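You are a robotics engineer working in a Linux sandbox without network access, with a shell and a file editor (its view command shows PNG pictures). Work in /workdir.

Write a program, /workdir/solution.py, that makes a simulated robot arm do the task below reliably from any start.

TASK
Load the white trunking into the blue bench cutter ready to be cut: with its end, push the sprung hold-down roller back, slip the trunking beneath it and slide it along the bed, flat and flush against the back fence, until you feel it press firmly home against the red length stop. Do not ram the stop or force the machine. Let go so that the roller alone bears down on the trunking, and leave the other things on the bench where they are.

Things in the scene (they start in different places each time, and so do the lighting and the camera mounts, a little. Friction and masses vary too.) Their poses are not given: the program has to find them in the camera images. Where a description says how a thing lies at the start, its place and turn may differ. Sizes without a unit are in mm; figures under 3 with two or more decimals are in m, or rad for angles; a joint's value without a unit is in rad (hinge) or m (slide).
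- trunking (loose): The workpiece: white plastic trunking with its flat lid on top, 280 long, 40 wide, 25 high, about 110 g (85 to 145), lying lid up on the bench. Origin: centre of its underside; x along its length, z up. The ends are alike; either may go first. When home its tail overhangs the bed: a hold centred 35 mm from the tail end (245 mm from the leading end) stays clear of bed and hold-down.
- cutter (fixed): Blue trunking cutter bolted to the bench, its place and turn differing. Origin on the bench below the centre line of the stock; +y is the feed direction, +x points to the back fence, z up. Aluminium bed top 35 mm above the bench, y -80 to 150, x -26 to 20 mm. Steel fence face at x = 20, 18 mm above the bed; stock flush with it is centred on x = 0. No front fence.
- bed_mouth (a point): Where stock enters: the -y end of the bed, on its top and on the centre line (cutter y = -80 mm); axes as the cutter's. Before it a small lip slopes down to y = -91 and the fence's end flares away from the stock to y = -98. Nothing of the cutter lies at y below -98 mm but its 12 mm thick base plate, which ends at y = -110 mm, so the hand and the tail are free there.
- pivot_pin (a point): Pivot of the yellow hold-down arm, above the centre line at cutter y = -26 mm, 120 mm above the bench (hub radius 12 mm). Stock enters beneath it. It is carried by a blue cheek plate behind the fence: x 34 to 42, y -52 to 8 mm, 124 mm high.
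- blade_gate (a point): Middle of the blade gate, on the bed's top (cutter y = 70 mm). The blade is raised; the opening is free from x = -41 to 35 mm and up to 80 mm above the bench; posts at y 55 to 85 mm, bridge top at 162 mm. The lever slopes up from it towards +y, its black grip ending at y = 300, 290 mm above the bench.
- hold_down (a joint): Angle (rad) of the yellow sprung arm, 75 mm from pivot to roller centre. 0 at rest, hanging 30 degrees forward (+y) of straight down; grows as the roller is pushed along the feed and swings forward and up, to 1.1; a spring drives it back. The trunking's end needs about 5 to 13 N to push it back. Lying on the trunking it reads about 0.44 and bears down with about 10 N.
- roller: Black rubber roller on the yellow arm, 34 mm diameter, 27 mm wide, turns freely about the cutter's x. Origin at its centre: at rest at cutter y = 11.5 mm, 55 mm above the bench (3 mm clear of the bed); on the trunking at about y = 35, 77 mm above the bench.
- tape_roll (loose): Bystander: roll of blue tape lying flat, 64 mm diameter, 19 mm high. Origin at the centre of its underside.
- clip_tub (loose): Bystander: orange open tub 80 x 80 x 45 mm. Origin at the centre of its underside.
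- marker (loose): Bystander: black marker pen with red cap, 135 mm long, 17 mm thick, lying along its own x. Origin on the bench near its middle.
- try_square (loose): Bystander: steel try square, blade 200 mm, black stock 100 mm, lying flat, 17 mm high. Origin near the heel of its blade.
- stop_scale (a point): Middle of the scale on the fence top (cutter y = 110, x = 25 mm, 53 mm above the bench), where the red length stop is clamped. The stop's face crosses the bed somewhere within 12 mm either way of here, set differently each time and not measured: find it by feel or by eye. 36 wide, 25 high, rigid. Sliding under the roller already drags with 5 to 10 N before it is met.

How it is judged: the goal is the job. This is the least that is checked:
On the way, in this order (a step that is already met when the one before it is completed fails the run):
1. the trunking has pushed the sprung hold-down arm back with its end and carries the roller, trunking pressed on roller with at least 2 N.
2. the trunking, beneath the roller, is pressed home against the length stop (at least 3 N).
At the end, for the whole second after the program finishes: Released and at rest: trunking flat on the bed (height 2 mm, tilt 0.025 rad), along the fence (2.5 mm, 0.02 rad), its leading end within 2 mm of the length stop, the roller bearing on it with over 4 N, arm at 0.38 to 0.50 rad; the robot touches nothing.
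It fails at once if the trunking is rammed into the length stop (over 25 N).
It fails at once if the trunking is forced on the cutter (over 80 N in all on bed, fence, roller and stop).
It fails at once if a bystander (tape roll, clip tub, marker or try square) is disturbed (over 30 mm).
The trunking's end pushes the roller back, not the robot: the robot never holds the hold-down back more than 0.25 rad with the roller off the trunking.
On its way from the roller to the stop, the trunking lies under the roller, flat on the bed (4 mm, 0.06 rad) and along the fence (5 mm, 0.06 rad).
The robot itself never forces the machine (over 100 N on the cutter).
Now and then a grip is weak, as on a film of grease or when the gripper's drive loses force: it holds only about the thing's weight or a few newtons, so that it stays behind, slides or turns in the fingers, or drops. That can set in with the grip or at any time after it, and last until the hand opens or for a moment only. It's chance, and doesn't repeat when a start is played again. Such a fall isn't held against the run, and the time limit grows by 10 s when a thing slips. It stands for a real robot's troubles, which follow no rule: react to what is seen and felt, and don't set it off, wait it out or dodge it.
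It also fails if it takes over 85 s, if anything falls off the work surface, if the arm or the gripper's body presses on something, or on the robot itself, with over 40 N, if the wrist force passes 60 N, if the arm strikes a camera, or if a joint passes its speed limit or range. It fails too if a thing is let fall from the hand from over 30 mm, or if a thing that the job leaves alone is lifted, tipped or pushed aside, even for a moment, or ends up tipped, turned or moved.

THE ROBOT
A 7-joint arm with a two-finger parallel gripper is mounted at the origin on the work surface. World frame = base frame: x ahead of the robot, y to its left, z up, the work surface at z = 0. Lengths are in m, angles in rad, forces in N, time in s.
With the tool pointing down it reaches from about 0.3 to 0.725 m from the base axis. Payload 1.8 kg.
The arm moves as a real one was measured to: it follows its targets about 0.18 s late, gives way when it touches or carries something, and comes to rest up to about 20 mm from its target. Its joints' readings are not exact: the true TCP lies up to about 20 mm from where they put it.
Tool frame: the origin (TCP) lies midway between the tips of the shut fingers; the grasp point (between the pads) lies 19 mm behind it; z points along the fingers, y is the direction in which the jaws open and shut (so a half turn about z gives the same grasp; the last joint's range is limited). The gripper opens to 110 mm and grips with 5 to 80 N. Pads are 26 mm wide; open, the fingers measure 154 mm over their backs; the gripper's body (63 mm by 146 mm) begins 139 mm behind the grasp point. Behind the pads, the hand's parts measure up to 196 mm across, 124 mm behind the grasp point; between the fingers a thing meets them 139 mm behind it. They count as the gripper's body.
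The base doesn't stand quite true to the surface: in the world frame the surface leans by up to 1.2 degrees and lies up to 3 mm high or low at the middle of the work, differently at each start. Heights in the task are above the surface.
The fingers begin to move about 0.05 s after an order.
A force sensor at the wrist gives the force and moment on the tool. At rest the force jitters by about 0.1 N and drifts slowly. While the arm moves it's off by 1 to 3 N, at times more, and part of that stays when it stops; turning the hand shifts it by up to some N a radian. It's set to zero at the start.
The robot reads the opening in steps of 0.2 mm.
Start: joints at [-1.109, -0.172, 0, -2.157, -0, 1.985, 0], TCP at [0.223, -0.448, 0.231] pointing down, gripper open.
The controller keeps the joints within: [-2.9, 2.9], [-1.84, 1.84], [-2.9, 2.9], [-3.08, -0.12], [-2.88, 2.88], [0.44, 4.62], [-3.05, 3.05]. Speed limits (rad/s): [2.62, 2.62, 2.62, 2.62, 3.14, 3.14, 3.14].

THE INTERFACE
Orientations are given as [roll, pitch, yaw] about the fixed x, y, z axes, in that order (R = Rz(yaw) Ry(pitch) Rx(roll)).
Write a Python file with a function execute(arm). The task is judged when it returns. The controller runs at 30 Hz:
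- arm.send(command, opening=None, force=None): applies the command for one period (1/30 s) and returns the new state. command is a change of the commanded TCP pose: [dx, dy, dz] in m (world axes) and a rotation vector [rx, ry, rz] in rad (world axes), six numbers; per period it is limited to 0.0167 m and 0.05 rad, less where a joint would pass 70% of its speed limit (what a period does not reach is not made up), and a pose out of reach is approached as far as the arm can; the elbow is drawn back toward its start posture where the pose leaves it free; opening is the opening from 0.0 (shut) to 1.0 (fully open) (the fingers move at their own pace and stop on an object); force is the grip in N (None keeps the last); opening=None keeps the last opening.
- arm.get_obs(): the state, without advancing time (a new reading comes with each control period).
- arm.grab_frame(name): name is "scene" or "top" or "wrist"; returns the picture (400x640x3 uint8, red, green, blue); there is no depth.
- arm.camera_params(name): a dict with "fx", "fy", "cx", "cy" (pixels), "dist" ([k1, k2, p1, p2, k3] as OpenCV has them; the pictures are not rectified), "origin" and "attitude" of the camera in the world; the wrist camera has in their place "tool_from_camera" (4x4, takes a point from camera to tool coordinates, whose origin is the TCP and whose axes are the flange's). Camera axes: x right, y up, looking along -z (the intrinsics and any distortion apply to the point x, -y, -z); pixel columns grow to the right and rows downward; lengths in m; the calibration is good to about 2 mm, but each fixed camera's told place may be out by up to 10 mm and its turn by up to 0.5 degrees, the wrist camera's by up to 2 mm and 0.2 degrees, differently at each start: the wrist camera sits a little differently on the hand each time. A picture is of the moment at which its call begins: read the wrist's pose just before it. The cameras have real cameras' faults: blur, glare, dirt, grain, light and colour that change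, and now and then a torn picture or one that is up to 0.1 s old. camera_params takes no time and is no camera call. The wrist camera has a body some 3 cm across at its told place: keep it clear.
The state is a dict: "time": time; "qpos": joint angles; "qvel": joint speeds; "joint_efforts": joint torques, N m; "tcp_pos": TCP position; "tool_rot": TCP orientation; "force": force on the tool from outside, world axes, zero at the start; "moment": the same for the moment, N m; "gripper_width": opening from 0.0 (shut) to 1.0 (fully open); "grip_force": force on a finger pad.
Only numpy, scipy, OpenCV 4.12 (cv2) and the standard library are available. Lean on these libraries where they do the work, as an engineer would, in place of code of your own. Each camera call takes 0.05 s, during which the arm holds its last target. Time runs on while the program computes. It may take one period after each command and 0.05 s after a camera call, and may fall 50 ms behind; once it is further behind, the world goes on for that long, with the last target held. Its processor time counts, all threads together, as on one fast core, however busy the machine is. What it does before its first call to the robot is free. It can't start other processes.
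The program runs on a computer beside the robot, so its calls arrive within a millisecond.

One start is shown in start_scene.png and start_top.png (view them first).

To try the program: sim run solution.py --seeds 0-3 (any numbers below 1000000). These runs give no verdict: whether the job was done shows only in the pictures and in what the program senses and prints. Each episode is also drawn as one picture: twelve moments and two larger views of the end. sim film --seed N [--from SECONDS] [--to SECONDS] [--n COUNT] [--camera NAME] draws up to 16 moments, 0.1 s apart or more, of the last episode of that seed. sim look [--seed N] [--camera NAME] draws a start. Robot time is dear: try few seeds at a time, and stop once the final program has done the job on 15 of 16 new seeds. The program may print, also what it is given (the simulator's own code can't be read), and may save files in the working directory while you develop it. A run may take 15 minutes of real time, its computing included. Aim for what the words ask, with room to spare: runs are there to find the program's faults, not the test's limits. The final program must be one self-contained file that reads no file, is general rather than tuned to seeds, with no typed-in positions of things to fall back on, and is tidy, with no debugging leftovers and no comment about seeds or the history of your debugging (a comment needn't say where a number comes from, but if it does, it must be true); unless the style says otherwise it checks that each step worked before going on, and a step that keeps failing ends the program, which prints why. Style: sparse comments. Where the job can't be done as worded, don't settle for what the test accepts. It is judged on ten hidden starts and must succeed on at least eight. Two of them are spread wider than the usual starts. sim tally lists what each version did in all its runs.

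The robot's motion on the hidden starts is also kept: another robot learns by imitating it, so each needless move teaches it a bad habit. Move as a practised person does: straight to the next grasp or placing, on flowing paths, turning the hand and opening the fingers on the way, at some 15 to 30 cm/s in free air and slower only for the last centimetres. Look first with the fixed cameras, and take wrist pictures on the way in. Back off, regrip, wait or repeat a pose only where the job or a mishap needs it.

View /workdir/start_scene.png

View /workdir/start_top.png

```bash
cd /workdir; ls -la; sim --help; sim run --help; sim look --help; sim film --help; python3 -V; nproc
```

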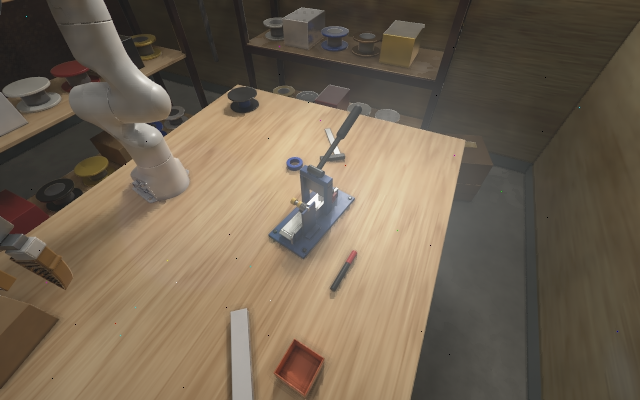

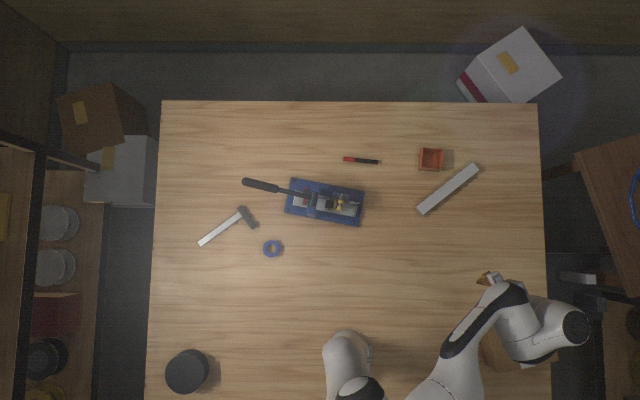

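```text
total 640
drwxr-xr-x  3 agent agent   4096 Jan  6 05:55 .
drwxr-xr-x 23 root  root    4096 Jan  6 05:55 ..
drwxr-xr-x  2 agent agent   4096 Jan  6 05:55 pics
-rw-r--r--  1 agent agent 266694 Jan  1  1970 start_scene.png
-rw-r--r--  1 agent agent 371061 Jan  1  1970 start_top.png
usage: sim [-h] {run,look,film,tally} ...

positional arguments:
  {run,look,film,tally}

options:
  -h, --help            show this help message and exit
usage: sim run [-h] [--seeds SEEDS] [--film] program

positional arguments:
  program

options:
  -h, --help     show this help message and exit
  --seeds SEEDS
  --film
usage: sim look [-h] [--seed SEED] [--camera CAMERA]

options:
  -h, --help       show this help message and exit
  --seed SEED
  --camera CAMERA
usage: sim film [-h] [--seed SEED] [--from START] [--to STOP] [--n N]
                [--camera CAMERA]

options:
  -h, --help       show this help message and exit
  --seed SEED
  --from START
  --to STOP
  --n N
  --camera CAMERA
Python 3.13.15
4
```

```bash
cd /workdir; mkdir -p d; cat > probe.py <<'E'
import numpy as np, cv2, pickle, os, time
def execute(arm):
    o=arm.get_obs()
    D={'obs':o}
    for n in ['scene','top','wrist']:
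        D[n]=[arm.grab_frame(n) for _ in range(3)]
        D[n+'_p']=arm.camera_params(n)
    k=len([f for f in os.listdir('/workdir/d') if f.startswith('s')])
    pickle.dump(D,open(f'/workdir/d/s{k}.pkl','wb'))
    print(k,o); 
    for n in ['scene','top','wrist']: print(D[n+'_p'])
E
time sim run probe.py --seeds 0-7; ls d pics
```

```text
seed 0: ran (1.75 s)
  peaks (forces smoothed over 0.04 s; joint_speed as a share of its limit): {'wrist_N': 0.06, 'joint_speed': 0.0}
  printed:
    1 {'time': 0.0, 'qpos': array([-1.10902249e+00, -1.64997225e-01,  4.33169694e-05, -2.15600929e+00,
            1.30773421e-06,  1.98535036e+00,  4.24520697e-05]), 'qvel': array([-0.0023031 , -0.0013016 , -0.001872  , -0.00040586,  0.00119795,
            0.00353664,  0.0006119 ]), 'joint_efforts': array([ -0.15163474, -27.77011776,  -0.29511182,  25.59791426,
             0.74390966,   2.71712877,  -0.0544678 ]), 'tcp_pos': array([ 0.22267679, -0.44740057,  0.22813321]), 'tool_rot': array([ 3.14158649,  0.00566171, -1.10902278]), 'force': array([0., 0., 0.]), 'moment': array([-0.0044577 , -0.00288341, -0.00670509]), 'grip_force': 0.0, 'gripper_width': 1.000289592760181}
    {'fx': 280.5925925925926, 'fy': 280.5925925925926, 'cx': 319.5, 'cy': 199.5, 'dist': array([ 0.003 , -0.0001,  0.    ,  0.    ,  0.    ]), 'origin': array([ 0.82901343, -0.44465967,  0.75303776]), 'attitude': array([ 0.74184801, -0.00741295,  0.49734535])}
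    {'fx': 384.2166666666667, 'fy': 384.0944444444445, 'cx': 321.66666666666663, 'cy': 199.23888888888888, 'dist': array([ 7.630e-03, -4.988e-02, -9.000e-05, -4.700e-04,  3.309e-02]), 'origin': array([0.39382409, 0.07460346, 1.48113938]), 'attitude': array([ 0.11686891,  0.01121997, -1.56260215])}
    {'fx': 223.16666666666666, 'fy': 239.09999999999997, 'cx': 309.96666666666664, 'cy': 191.53333333333333, 'dist': array([0., 0., 0., 0., 0.]), 'tool_from_camera': array([[ 1.32473797e-03,  9.73826772e-01,  2.27287624e-01,
             7.47423750e-02],
           [ 9.99998903e-01, -1.44051036e-03,  3.43490062e-04,
             1.37749105e-02],
           [ 6.61909996e-04,  2.27286920e-01, -9.73827612e-01,
            -2.21573938e-01],
           [ 0.00000000e+00,  0.00000000e+00,  0.00000000e+00,
             1.00000000e+00]])}
seed 1: ran (1.75 s)
  peaks (forces smoothed over 0.04 s; joint_speed as a share of its limit): {'wrist_N': 0.05, 'joint_speed': 0.0}
  printed:
    3 {'time': 0.0, 'qpos': array([-1.10899532e+00, -1.64984529e-01,  7.51603365e-06, -2.15603899e+00,
            1.22738842e-05,  1.98542014e+00, -1.13784444e-05]), 'qvel': array([-0.00212764, -0.0001293 ,  0.00262055,  0.00187071,  0.00161101,
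            0.0019891 ,  0.00113683]), 'joint_efforts': array([  0.39685938, -27.84369723,   0.35066726,  25.60750086,
             0.80529344,   2.71593746,  -0.05527812]), 'tcp_pos': array([ 0.22268104, -0.44740989,  0.22811891]), 'tool_rot': array([-3.14158262,  0.00563432, -1.10898147]), 'force': array([0., 0., 0.]), 'moment': array([ 0.00661665, -0.01513859,  0.0044789 ]), 'grip_force': 0.0, 'gripper_width': 1.000289592760181}
    {'fx': 280.5925925925926, 'fy': 280.5925925925926, 'cx': 319.5, 'cy': 199.5, 'dist': array([ 0.003 , -0.0001,  0.    ,  0.    ,  0.    ]), 'origin': array([ 0.8270707 , -0.41350336,  0.74908814]), 'attitude': array([0.69552494, 0.02642349, 0.43960938])}
    {'fx': 384.2166666666667, 'fy': 384.0944444444445, 'cx': 321.66666666666663, 'cy': 199.23888888888888, 'dist': array([ 7.630e-03, -4.988e-02, -9.000e-05, -4.700e-04,  3.309e-02]), 'origin': array([0.41187031, 0.11487444, 1.4597102 ]), 'attitude': array([ 0.10434295, -0.01917044, -1.55606867])}
    {'fx': 223.16666666666666, 'fy': 239.09999999999997, 'cx': 309.96666666666664, 'cy': 191.53333333333333, 'dist': array([0., 0., 0., 0., 0.]), 'tool_from_camera': array([[ 1.32473797e-03,  9.73826772e-01,  2.27287624e-01,
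             7.47422628e-02],
           [ 9.99998903e-01, -1.44051036e-03,  3.43490062e-04,
             1.37754689e-02],
           [ 6.61909996e-04,  2.27286920e-01, -9.73827612e-01,
            -2.21576467e-01],
           [ 0.00000000e+00,  0.00000000e+00,  0.00000000e+00,
             1.00000000e+00]])}
seed 2: ran (1.75 s)
  peaks (forces smoothed over 0.04 s; joint_speed as a share of its limit): {'wrist_N': 0.05, 'joint_speed': 0.0}
  printed:
    2 {'time': 0.0, 'qpos': array([-1.10895848e+00, -1.64968643e-01,  3.39317264e-05, -2.15601107e+00,
           -2.11392091e-05,  1.98544489e+00,  6.82994017e-06]), 'qvel': array([ 0.00168131,  0.00109428,  0.00150219, -0.00201991,  0.00112583,
            0.00071599, -0.00014097]), 'joint_efforts': array([ -0.28133595, -27.74540454,  -0.47665983,  25.60153862,
             0.74429933,   2.72170737,  -0.08775003]), 'tcp_pos': array([ 0.22270875, -0.44741729,  0.22812623]), 'tool_rot': array([ 3.14156774,  0.00559754, -1.10892335]), 'force': array([0., 0., 0.]), 'moment': array([ 0.00166638,  0.00869361, -0.00473487]), 'grip_force': 0.0, 'gripper_width': 1.000289592760181}
    {'fx': 280.5925925925926, 'fy': 280.5925925925926, 'cx': 319.5, 'cy': 199.5, 'dist': array([ 0.003 , -0.0001,  0.    ,  0.    ,  0.    ]), 'origin': array([ 0.79736457, -0.4171004 ,  0.740205  ]), 'attitude': array([ 0.74140304, -0.02010305,  0.4503011 ])}
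    {'fx': 384.2166666666667, 'fy': 384.0944444444445, 'cx': 321.66666666666663, 'cy': 199.23888888888888, 'dist': array([ 7.630e-03, -4.988e-02, -9.000e-05, -4.700e-04,  3.309e-02]), 'origin': array([0.3838865 , 0.06241299, 1.46146107]), 'attitude': array([ 0.12109274,  0.04040165, -1.5689483 ])}
    {'fx': 223.16666666666666, 'fy': 239.09999999999997, 'cx': 309.96666666666664, 'cy': 191.53333333333333, 'dist': array([0., 0., 0., 0., 0.]), 'tool_from_camera': array([[ 1.32473797e-03,  9.73826772e-01,  2.27287624e-01,
             7.47393481e-02],
           [ 9.99998903e-01, -1.44051036e-03,  3.43490062e-04,
             1.37764512e-02],
           [ 6.61909996e-04,  2.27286920e-01, -9.73827612e-01,
            -2.21579468e-01],
           [ 0.00000000e+00,  0.00000000e+00,  0.00000000e+00,
             1.00000000e+00]])}
seed 3: ran (1.75 s)
  peaks (forces smoothed over 0.04 s; joint_speed as a share of its limit): {'wrist_N': 0.06, 'joint_speed': 0.0}
  printed:
    0 {'time': 0.0, 'qpos': array([-1.10898366e+00, -1.65020531e-01,  3.35311891e-05, -2.15601936e+00,
            4.42044799e-05,  1.98540245e+00,  1.53679714e-05]), 'qvel': array([ 3.35291425e-04,  1.42363700e-03, -3.54455103e-04, -1.16484701e-03,
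            6.33761689e-05, -1.35941507e-03, -1.54944501e-04]), 'joint_efforts': array([ -0.54120016, -28.14661177,  -0.79696621,  25.4687292 ,
             0.71892056,   2.69341641,  -0.04672364]), 'tcp_pos': array([ 0.22270813, -0.44740316,  0.22814461]), 'tool_rot': array([-3.14155789,  0.00559638, -1.10898379]), 'force': array([0., 0., 0.]), 'moment': array([-0.00440367, -0.00612189, -0.00936144]), 'grip_force': 0.0, 'gripper_width': 1.000289592760181}
    {'fx': 280.5925925925926, 'fy': 280.5925925925926, 'cx': 319.5, 'cy': 199.5, 'dist': array([ 0.003 , -0.0001,  0.    ,  0.    ,  0.    ]), 'origin': array([ 0.80345365, -0.41039281,  0.7477917 ]), 'attitude': array([ 0.71273938, -0.01818874,  0.47611852])}
    {'fx': 384.2166666666667, 'fy': 384.0944444444445, 'cx': 321.66666666666663, 'cy': 199.23888888888888, 'dist': array([ 7.630e-03, -4.988e-02, -9.000e-05, -4.700e-04,  3.309e-02]), 'origin': array([0.3878564 , 0.07084653, 1.48954019]), 'attitude': array([ 0.10357159,  0.00630736, -1.55566653])}
    {'fx': 223.16666666666666, 'fy': 239.09999999999997, 'cx': 309.96666666666664, 'cy': 191.53333333333333, 'dist': array([0., 0., 0., 0., 0.]), 'tool_from_camera': array([[ 1.32473797e-03,  9.73826772e-01,  2.27287624e-01,
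             7.47411652e-02],
           [ 9.99998903e-01, -1.44051036e-03,  3.43490062e-04,
             1.37753698e-02],
           [ 6.61909996e-04,  2.27286920e-01, -9.73827612e-01,
            -2.21575443e-01],
           [ 0.00000000e+00,  0.00000000e+00,  0.00000000e+00,
             1.00000000e+00]])}
seed 4: ran (1.75 s)
  peaks (forces smoothed over 0.04 s; joint_speed as a share of its limit): {'wrist_N': 0.05, 'joint_speed': 0.0}
  printed:
    5 {'time': 0.0, 'qpos': array([-1.10898862e+00, -1.64997603e-01,  1.48511937e-05, -2.15599699e+00,
            1.73778112e-05,  1.98540225e+00, -4.39467614e-05]), 'qvel': array([-0.00061545, -0.00086709, -0.00103575,  0.00046387,  0.0008033 ,
           -0.0008383 ,  0.00019916]), 'joint_efforts': array([  0.31891261, -28.0229814 ,   0.2121615 ,  25.54723546,
             0.76417989,   2.73340392,  -0.09555325]), 'tcp_pos': array([ 0.22269434, -0.44741801,  0.22814366]), 'tool_rot': array([-3.14157898,  0.00559713, -1.10893704]), 'force': array([0., 0., 0.]), 'moment': array([ 0.0173881 , -0.01248886,  0.01867283]), 'grip_force': 0.0, 'gripper_width': 1.000289592760181}
    {'fx': 280.5925925925926, 'fy': 280.5925925925926, 'cx': 319.5, 'cy': 199.5, 'dist': array([ 0.003 , -0.0001,  0.    ,  0.    ,  0.    ]), 'origin': array([ 0.85014527, -0.41401588,  0.74706933]), 'attitude': array([0.76063449, 0.00377392, 0.56186843])}
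    {'fx': 384.2166666666667, 'fy': 384.0944444444445, 'cx': 321.66666666666663, 'cy': 199.23888888888888, 'dist': array([ 7.630e-03, -4.988e-02, -9.000e-05, -4.700e-04,  3.309e-02]), 'origin': array([0.42263868, 0.08874857, 1.48400227]), 'attitude': array([ 1.05040384e-01,  1.98753174e-04, -1.60065974e+00])}
    {'fx': 223.16666666666666, 'fy': 239.09999999999997, 'cx': 309.96666666666664, 'cy': 191.53333333333333, 'dist': array([0., 0., 0., 0., 0.]), 'tool_from_camera': array([[ 1.32473797e-03,  9.73826772e-01,  2.27287624e-01,
             7.47433495e-02],
           [ 9.99998903e-01, -1.44051036e-03,  3.43490062e-04,
             1.37753803e-02],
           [ 6.61909996e-04,  2.27286920e-01, -9.73827612e-01,
            -2.21576613e-01],
           [ 0.00000000e+00,  0.00000000e+00,  0.00000000e+00,
             1.00000000e+00]])}
seed 5: ran (1.75 s)
  peaks (forces smoothed over 0.04 s; joint_speed as a share of its limit): {'wrist_N': 0.06, 'joint_speed': 0.0}
  printed:
    6 {'time': 0.0, 'qpos': array([-1.10898270e+00, -1.64982087e-01,  1.21872344e-05, -2.15605467e+00,
            1.97184401e-05,  1.98537748e+00, -5.22007930e-05]), 'qvel': array([-1.04793433e-03, -2.11676140e-03,  9.61114736e-04, -8.65336963e-05,
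            1.00492539e-03, -2.66192821e-03, -1.40958683e-03]), 'joint_efforts': array([ -0.20551929, -27.64199141,  -0.38377451,  25.59060646,
             0.72891811,   2.7287232 ,  -0.04197062]), 'tcp_pos': array([ 0.22268082, -0.44738556,  0.22810664]), 'tool_rot': array([-3.14157636,  0.0056951 , -1.10892643]), 'force': array([0., 0., 0.]), 'moment': array([-0.00146949,  0.00393337,  0.00630523]), 'grip_force': 0.0, 'gripper_width': 1.000289592760181}
    {'fx': 280.5925925925926, 'fy': 280.5925925925926, 'cx': 319.5, 'cy': 199.5, 'dist': array([ 0.003 , -0.0001,  0.    ,  0.    ,  0.    ]), 'origin': array([ 0.84310396, -0.42535256,  0.74149536]), 'attitude': array([ 0.7418384 , -0.00337167,  0.49679265])}
    {'fx': 384.2166666666667, 'fy': 384.0944444444445, 'cx': 321.66666666666663, 'cy': 199.23888888888888, 'dist': array([ 7.630e-03, -4.988e-02, -9.000e-05, -4.700e-04,  3.309e-02]), 'origin': array([0.39418959, 0.06545801, 1.48703513]), 'attitude': array([ 0.10990722,  0.01234242, -1.58039145])}
    {'fx': 223.16666666666666, 'fy': 239.09999999999997, 'cx': 309.96666666666664, 'cy': 191.53333333333333, 'dist': array([0., 0., 0., 0., 0.]), 'tool_from_camera': array([[ 1.32473797e-03,  9.73826772e-01,  2.27287624e-01,
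             7.47392611e-02],
           [ 9.99998903e-01, -1.44051036e-03,  3.43490062e-04,
             1.37760996e-02],
           [ 6.61909996e-04,  2.27286920e-01, -9.73827612e-01,
            -2.21577816e-01],
           [ 0.00000000e+00,  0.00000000e+00,  0.00000000e+00,
             1.00000000e+00]])}
seed 6: ran (1.75 s)
  peaks (forces smoothed over 0.04 s; joint_speed as a share of its limit): {'wrist_N': 0.05, 'joint_speed': 0.0}
  printed:
    4 {'time': 0.0, 'qpos': array([-1.10902507e+00, -1.65007219e-01,  6.74836003e-06, -2.15602793e+00,
           -2.71063523e-05,  1.98543880e+00, -5.09504312e-06]), 'qvel': array([ 0.00013541, -0.00131341, -0.00042149,  0.00063639,  0.00041033,
           -0.00096279,  0.00046154]), 'joint_efforts': array([  0.31580754, -27.75839299,   0.20502739,  25.59811482,
             0.7458027 ,   2.73209205,  -0.07701335]), 'tcp_pos': array([ 0.22266349, -0.44743386,  0.22813705]), 'tool_rot': array([ 3.14156683,  0.00558191, -1.1090024 ]), 'force': array([0., 0., 0.]), 'moment': array([0.00764978, 0.00278384, 0.00354802]), 'grip_force': 0.0, 'gripper_width': 1.000289592760181}
    {'fx': 280.5925925925926, 'fy': 280.5925925925926, 'cx': 319.5, 'cy': 199.5, 'dist': array([ 0.003 , -0.0001,  0.    ,  0.    ,  0.    ]), 'origin': array([ 0.84257734, -0.40755687,  0.75747866]), 'attitude': array([ 0.72394046, -0.00227168,  0.54216295])}
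    {'fx': 384.2166666666667, 'fy': 384.0944444444445, 'cx': 321.66666666666663, 'cy': 199.23888888888888, 'dist': array([ 7.630e-03, -4.988e-02, -9.000e-05, -4.700e-04,  3.309e-02]), 'origin': array([0.40447977, 0.09184132, 1.46245518]), 'attitude': array([ 0.12045907, -0.0103049 , -1.55066129])}
    {'fx': 223.16666666666666, 'fy': 239.09999999999997, 'cx': 309.96666666666664, 'cy': 191.53333333333333, 'dist': array([0., 0., 0., 0., 0.]), 'tool_from_camera': array([[ 1.32473797e-03,  9.73826772e-01,  2.27287624e-01,
             7.47420639e-02],
           [ 9.99998903e-01, -1.44051036e-03,  3.43490062e-04,
             1.37753989e-02],
           [ 6.61909996e-04,  2.27286920e-01, -9.73827612e-01,
            -2.21576042e-01],
           [ 0.00000000e+00,  0.00000000e+00,  0.00000000e+00,
             1.00000000e+00]])}
seed 7: ran (1.75 s)
  peaks (forces smoothed over 0.04 s; joint_speed as a share of its limit): {'wrist_N': 0.05, 'joint_speed': 0.0}
  printed:
    7 {'time': 0.0, 'qpos': array([-1.10901486e+00, -1.64968977e-01,  3.78538048e-05, -2.15606647e+00,
            1.37439203e-05,  1.98538126e+00, -6.30971763e-06]), 'qvel': array([ 2.06679270e-05,  6.00873691e-04,  2.11625216e-03, -8.68444164e-04,
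            8.40297520e-04,  1.28285643e-03, -1.31073692e-03]), 'joint_efforts': array([ -0.39010634, -27.77918758,  -0.69669718,  25.63071246,
             0.71568842,   2.68484042,  -0.05135826]), 'tcp_pos': array([ 0.22267355, -0.44738344,  0.22809487]), 'tool_rot': array([-3.14158629,  0.00571623, -1.10897678]), 'force': array([0., 0., 0.]), 'moment': array([-0.00933789,  0.00625345,  0.01694098]), 'grip_force': 0.0, 'gripper_width': 1.000289592760181}
    {'fx': 280.5925925925926, 'fy': 280.5925925925926, 'cx': 319.5, 'cy': 199.5, 'dist': array([ 0.003 , -0.0001,  0.    ,  0.    ,  0.    ]), 'origin': array([ 0.79601819, -0.43829932,  0.72422587]), 'attitude': array([0.73761408, 0.00725005, 0.41824382])}
    {'fx': 384.2166666666667, 'fy': 384.0944444444445, 'cx': 321.66666666666663, 'cy': 199.23888888888888, 'dist': array([ 7.630e-03, -4.988e-02, -9.000e-05, -4.700e-04,  3.309e-02]), 'origin': array([0.35783489, 0.06655096, 1.46611167]), 'attitude': array([ 0.14590902,  0.02574785, -1.53909577])}
    {'fx': 223.16666666666666, 'fy': 239.09999999999997, 'cx': 309.96666666666664, 'cy': 191.53333333333333, 'dist': array([0., 0., 0., 0., 0.]), 'tool_from_camera': array([[ 1.32473797e-03,  9.73826772e-01,  2.27287624e-01,
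             7.47432218e-02],
           [ 9.99998903e-01, -1.44051036e-03,  3.43490062e-04,
             1.37757369e-02],
           [ 6.61909996e-04,  2.27286920e-01, -9.73827612e-01,
            -2.21578187e-01],
           [ 0.00000000e+00,  0.00000000e+00,  0.00000000e+00,
             1.00000000e+00]])}
8 run
d:
s0.pkl
s1.pkl
s2.pkl
s3.pkl
s4.pkl
s5.pkl
s6.pkl
s7.pkl

pics:

real	1m13.189s
user	0m0.076s
sys	0m0.036s
```

```bash
cd /workdir; cat > v.py <<'E'
import pickle,numpy as np,cv2
order=[1,3,2,0,5,6,4,7]
Ds=[pickle.load(open(f'd/s{k}.pkl','rb')) for k in order]
for i,D in enumerate(Ds): pickle.dump(D,open(f'd/seed{i}.pkl','wb'))
def grid(ims,c): return np.vstack([np.hstack(ims[i:i+c]) for i in range(0,len(ims),c)])
cv2.imwrite('pics/top.png',grid([cv2.resize(D['top'][0][80:340,130:570,::-1],None,fx=1.6,fy=1.6,interpolation=cv2.INTER_CUBIC) for D in Ds],2))
cv2.imwrite('pics/scene.png',grid([D['scene'][0][:,:,::-1] for D in Ds],2))
cv2.imwrite('pics/wrist.png',grid([D['wrist'][0][:,:,::-1] for D in Ds[:4]],2))
E
python3 v.py; rm d/s?.pkl; ls run pics . 
```

View /workdir/pics/top.png

View /workdir/pics/scene.png

View /workdir/pics/wrist.png

```text
.:
d
pics
probe.py
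start_scene.png
start_top.png
v.py

pics:
scene.png
top.png
wrist.png
ls: cannot access 'run': No such file or directory
```

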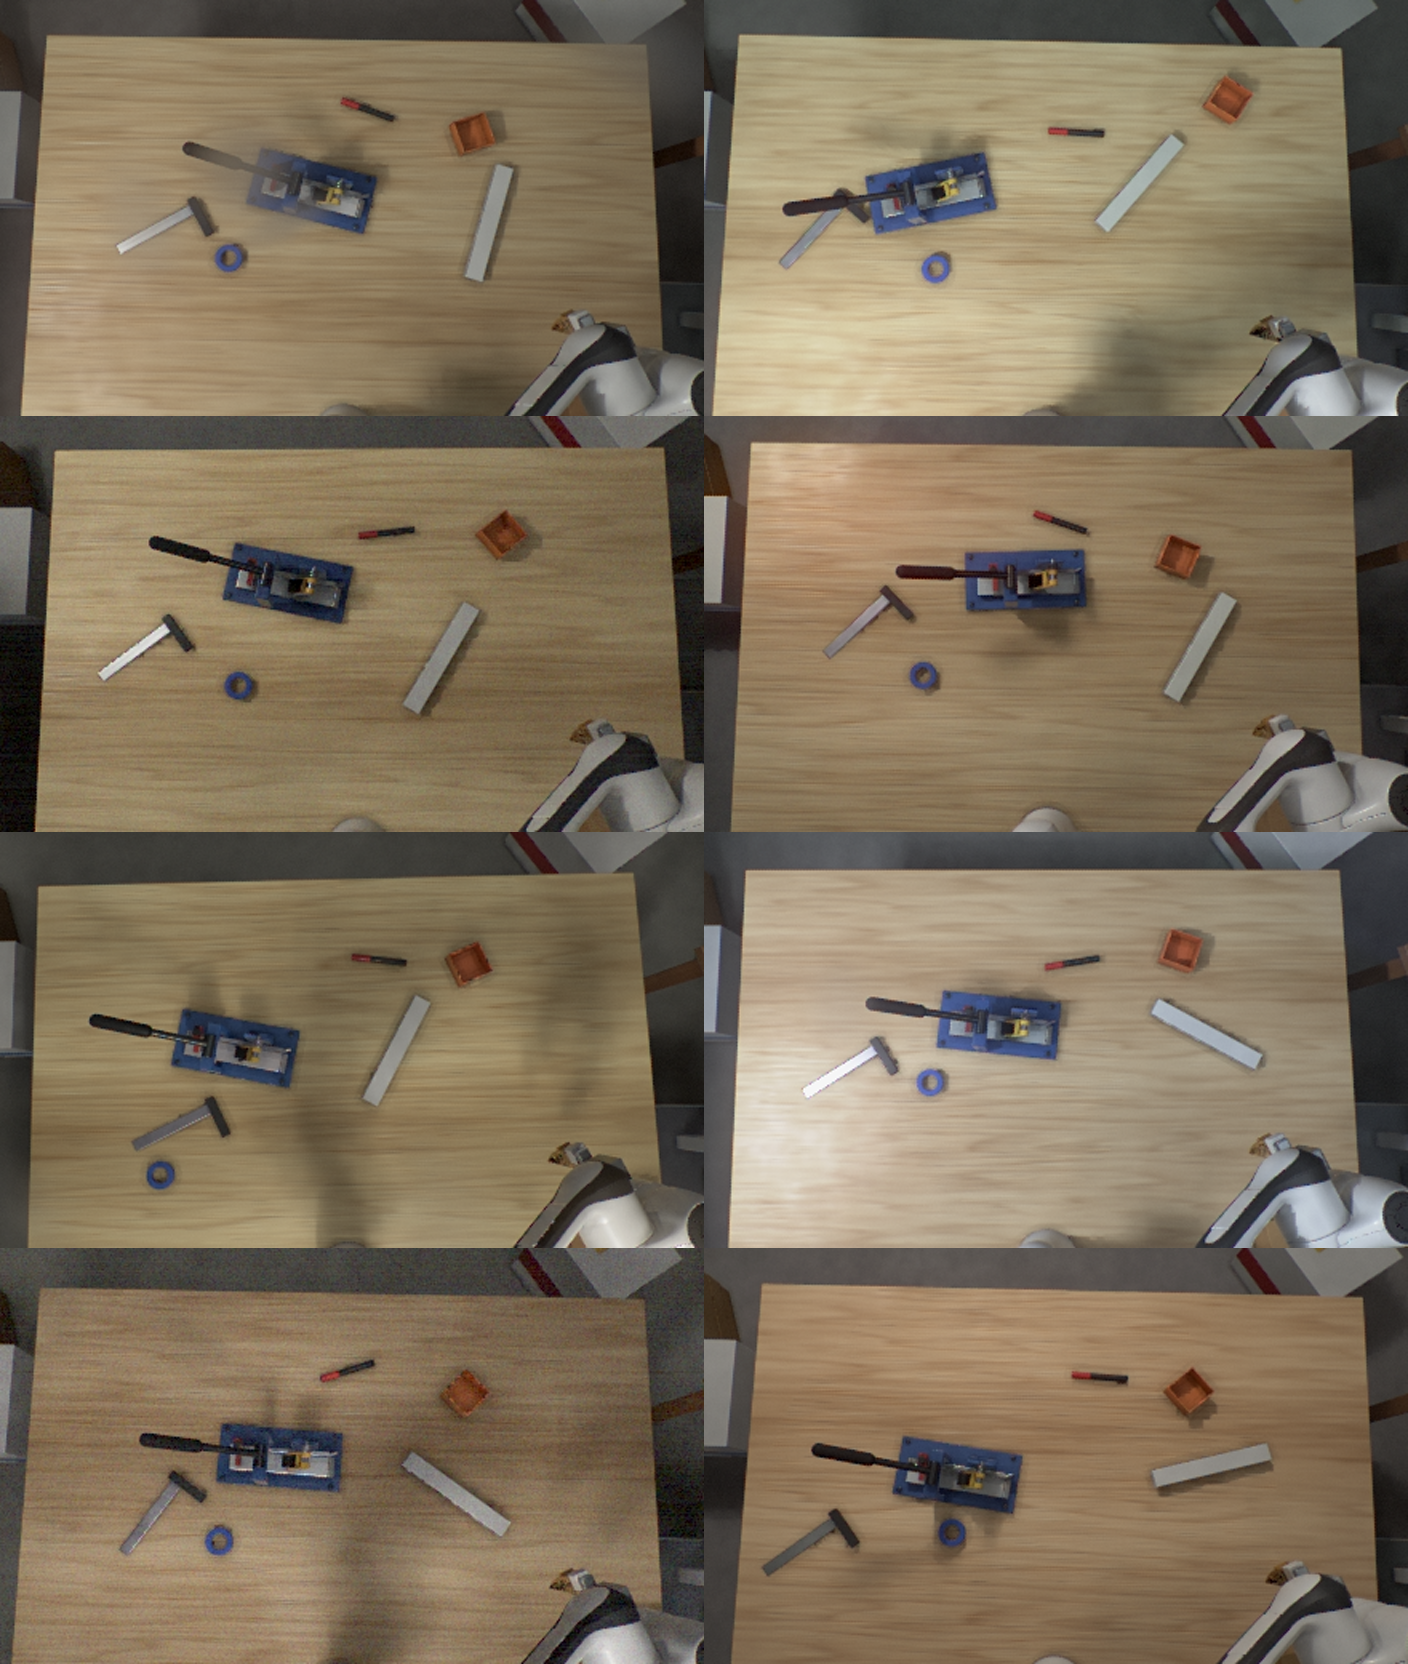

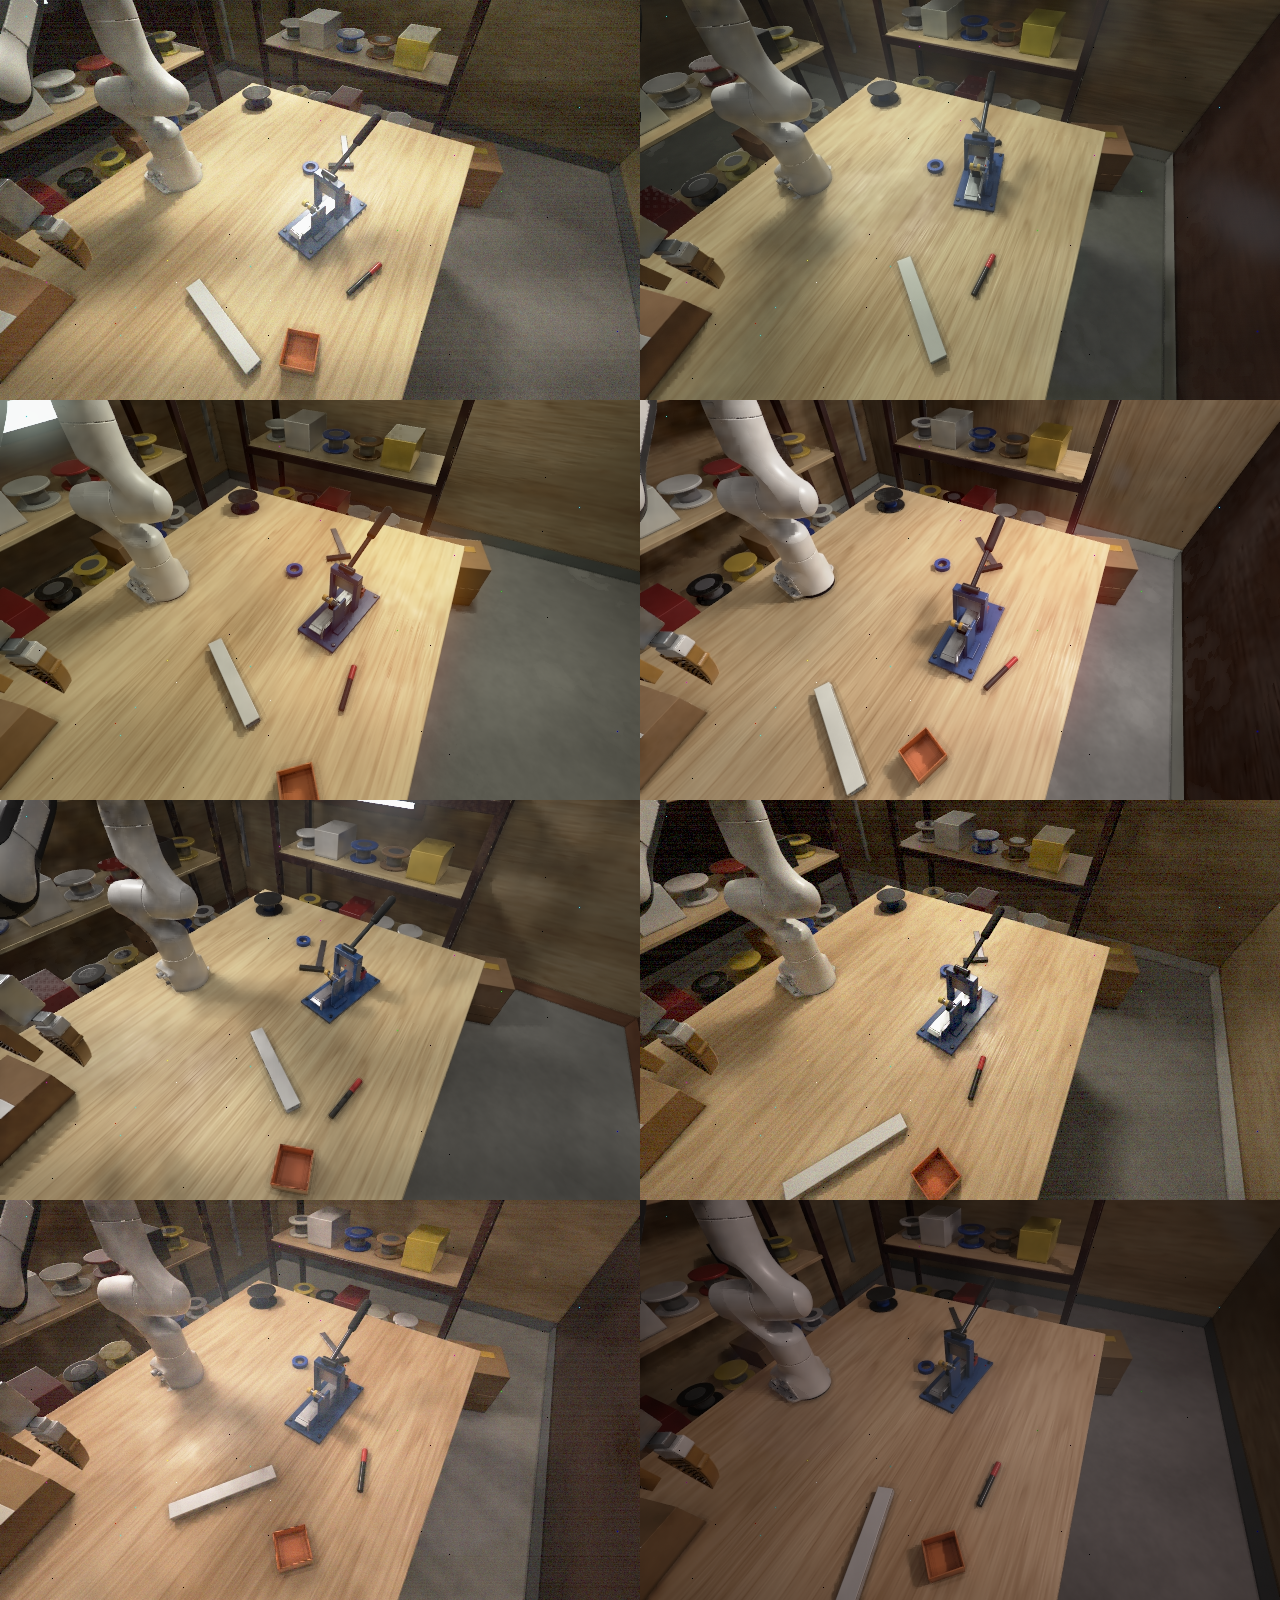

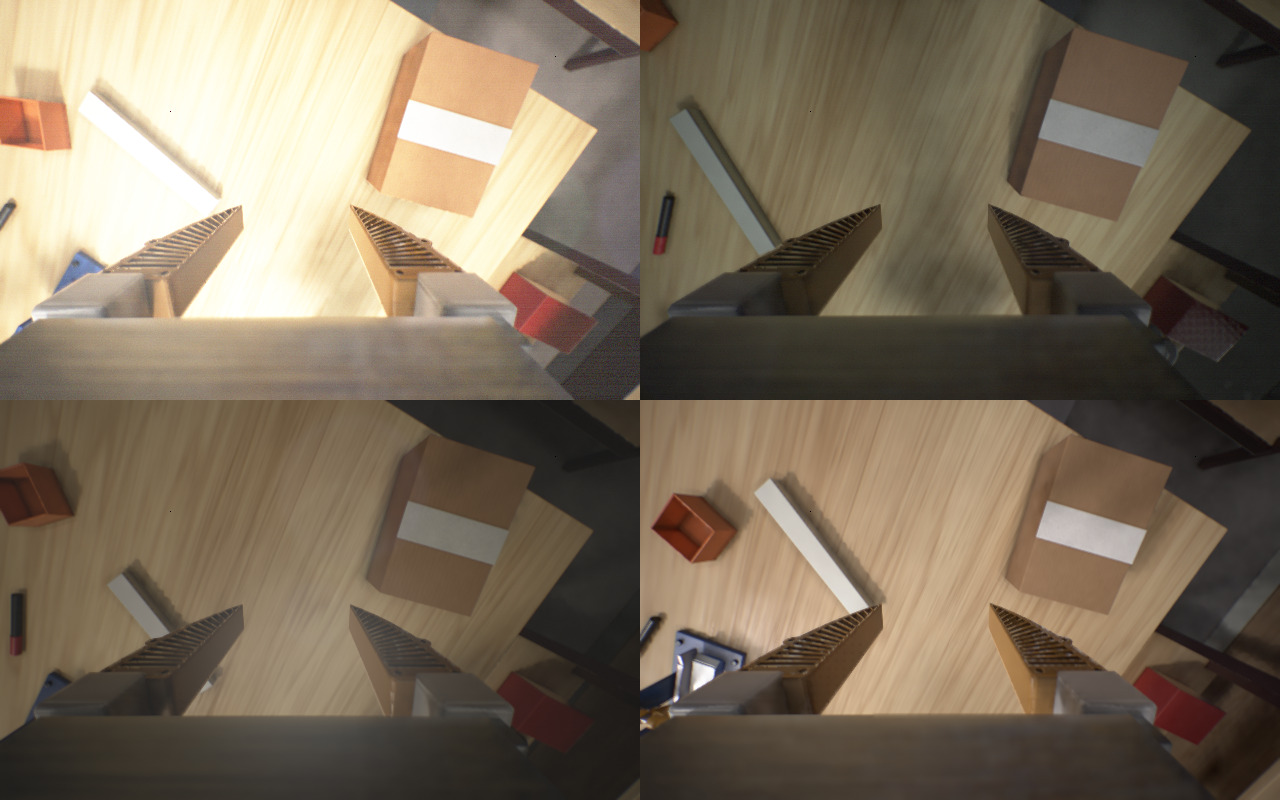

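```bash
cd /workdir; cat > lib0.py <<'E'
import numpy as np, cv2
from scipy.spatial.transform import Rotation as Rot
def pose(R=np.eye(3), p=(0,0,0)):
    T=np.eye(4); T[:3,:3]=R; T[:3,3]=p; return T
def rz(a): return Rot.from_euler('z',a).as_matrix()
def ry(a): return Rot.from_euler('y',a).as_matrix()
def tcp(o): return pose(Rot.from_euler('xyz',o['tool_rot']).as_matrix(),o['tcp_pos'])
FLIP=np.diag([1.,-1,-1,1])
class View:
    def __init__(s,img,p,T=None):
        s.img=img; s.p=p
        s.T=(T@p['tool_from_camera'] if 'tool_from_camera' in p else pose(Rot.from_euler('xyz',p['attitude']).as_matrix(),p['origin']))@FLIP
    def project(s,P):
        c=(P-s.T[:3,3])@s.T[:3,:3]; x=c[...,0]/c[...,2]; y=c[...,1]/c[...,2]
        k1,k2,p1,p2,k3=s.p['dist']; r=x*x+y*y; g=1+r*(k1+r*(k2+r*k3))
        return np.stack([s.p['fx']*(x*g+2*p1*x*y+p2*(r+2*x*x))+s.p['cx'],s.p['fy']*(y*g+p1*(r+2*y*y)+2*p2*x*y)+s.p['cy']],-1)
CELL=.004
GX=np.arange(.15,.92,CELL); GY=np.arange(-.62,.62,CELL)
def plan(v,z):
    P=np.stack(list(np.meshgrid(GX,GY,indexing='ij'))+[np.full((len(GX),len(GY)),z)],-1)
    uv=v.project(P).astype(np.float32)
    return cv2.remap(v.img,uv[...,0],uv[...,1],cv2.INTER_LINEAR,borderMode=cv2.BORDER_REPLICATE)
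def kern(a,x0,x1,y0,y1,n):
    g=np.arange(-n,n+1)*CELL; X,Y=np.meshgrid(g,g,indexing='ij')
    u=X*np.cos(a)+Y*np.sin(a); w=-X*np.sin(a)+Y*np.cos(a)
    k=np.clip(np.minimum(u-x0,x1-u)/CELL+.5,0,1)*np.clip(np.minimum(w-y0,y1-w)/CELL+.5,0,1)
    return (k/k.sum()).astype(np.float32)
def blueness(im):
    f=cv2.GaussianBlur(im.astype(np.float32),(0,0),.7)+8
    return np.log(f[...,2])-.5*np.log(f[...,0]*f[...,1])
def find_trunk(v):
    b=blueness(plan(v,.025)); b=np.clip(b-np.median(b),-.05,.35); best=(-9,)
    for a in np.arange(0,np.pi,np.pi/45):
        F=lambda *r: cv2.filter2D(b,-1,kern(a,*r,42))
        s=np.minimum(F(-.14,0,-.018,.018),F(0,.14,-.018,.018))-np.maximum(F(-.14,.14,.028,.045),F(-.14,.14,-.045,-.028))
        i=np.unravel_index(s.argmax(),s.shape)
        if s[i]>best[0]: best=(s[i],GX[i[0]],GY[i[1]],a)
    return best
def find_cutter(v):
    b=blueness(plan(v,.012)); b=b-np.median(b)
    m=(b>.5).astype(np.uint8); m=cv2.morphologyEx(m,cv2.MORPH_CLOSE,np.ones((3,3),np.uint8))
    n,l,st,c=cv2.connectedComponentsWithStats(m); k=1+st[1:,4].argmax()
    i,j=np.nonzero(l==k); return cv2.minAreaRect(np.c_[GX[i],GY[j]].astype(np.float32)),b
E
cat > t0.py <<'E'
from lib0 import *; import pickle,time
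ims=[]
for s in range(8):
    D=pickle.load(open(f'd/seed{s}.pkl','rb')); v=View(np.median(D['top'],0).astype(np.uint8),D['top_p'])
    t=time.time(); print(s,np.round(find_trunk(v),3),time.time()-t); r,b=find_cutter(v); print(r); ims.append(np.clip(b*180+60,0,255).astype(np.uint8)[::-1,::-1])
cv2.imwrite('pics/a.png',cv2.resize(np.vstack([np.hstack(ims[i:i+3]) for i in (0,3,5)]),None,fx=1.5,fy=1.5))
E
python3 t0.py
```

View /workdir/pics/a.png

```text
0 [ 0.253  0.498 -0.34   2.862] 1.6730010509490967
((0.560235321521759, 0.048941172659397125), (0.2182820588350296, 0.13581998646259308), 75.96377563476562)
1 [ 0.268  0.59  -0.212  2.443] 1.595749855041504
((0.5571671724319458, 0.2808126211166382), (0.13531708717346191, 0.28624385595321655), 12.680387496948242)
2 [ 0.308  0.442 -0.188  2.583] 1.606837511062622
((0.6201399564743042, 0.16831058263778687), (0.28760671615600586, 0.13574856519699097), 78.2748794555664)
3 [ 0.274  0.454 -0.368  2.583] 1.6196515560150146
((0.6094525456428528, 0.04949773848056793), (0.13679741322994232, 0.286532461643219), 2.726316452026367)
4 [ 0.287  0.506 -0.124  2.653] 1.7807292938232422
((0.5233559608459473, 0.25798168778419495), (0.2854146361351013, 0.13571450114250183), 77.59257507324219)
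5 [ 0.266  0.526 -0.38   1.047] 1.8876571655273438
((0.5537635087966919, 0.11202837526798248), (0.2843599021434784, 0.1345546841621399), 83.15723419189453)
6 [ 0.283  0.458 -0.268  0.977] 1.7379038333892822
((0.5361447930335999, 0.14446206390857697), (0.28585880994796753, 0.1362351030111313), 86.63352966308594)
7 [ 0.295  0.522 -0.36   1.815] 2.1344423294067383
((0.4825938642024994, 0.23645411431789398), (0.2860022485256195, 0.13639290630817413), 82.4053726196289)
```

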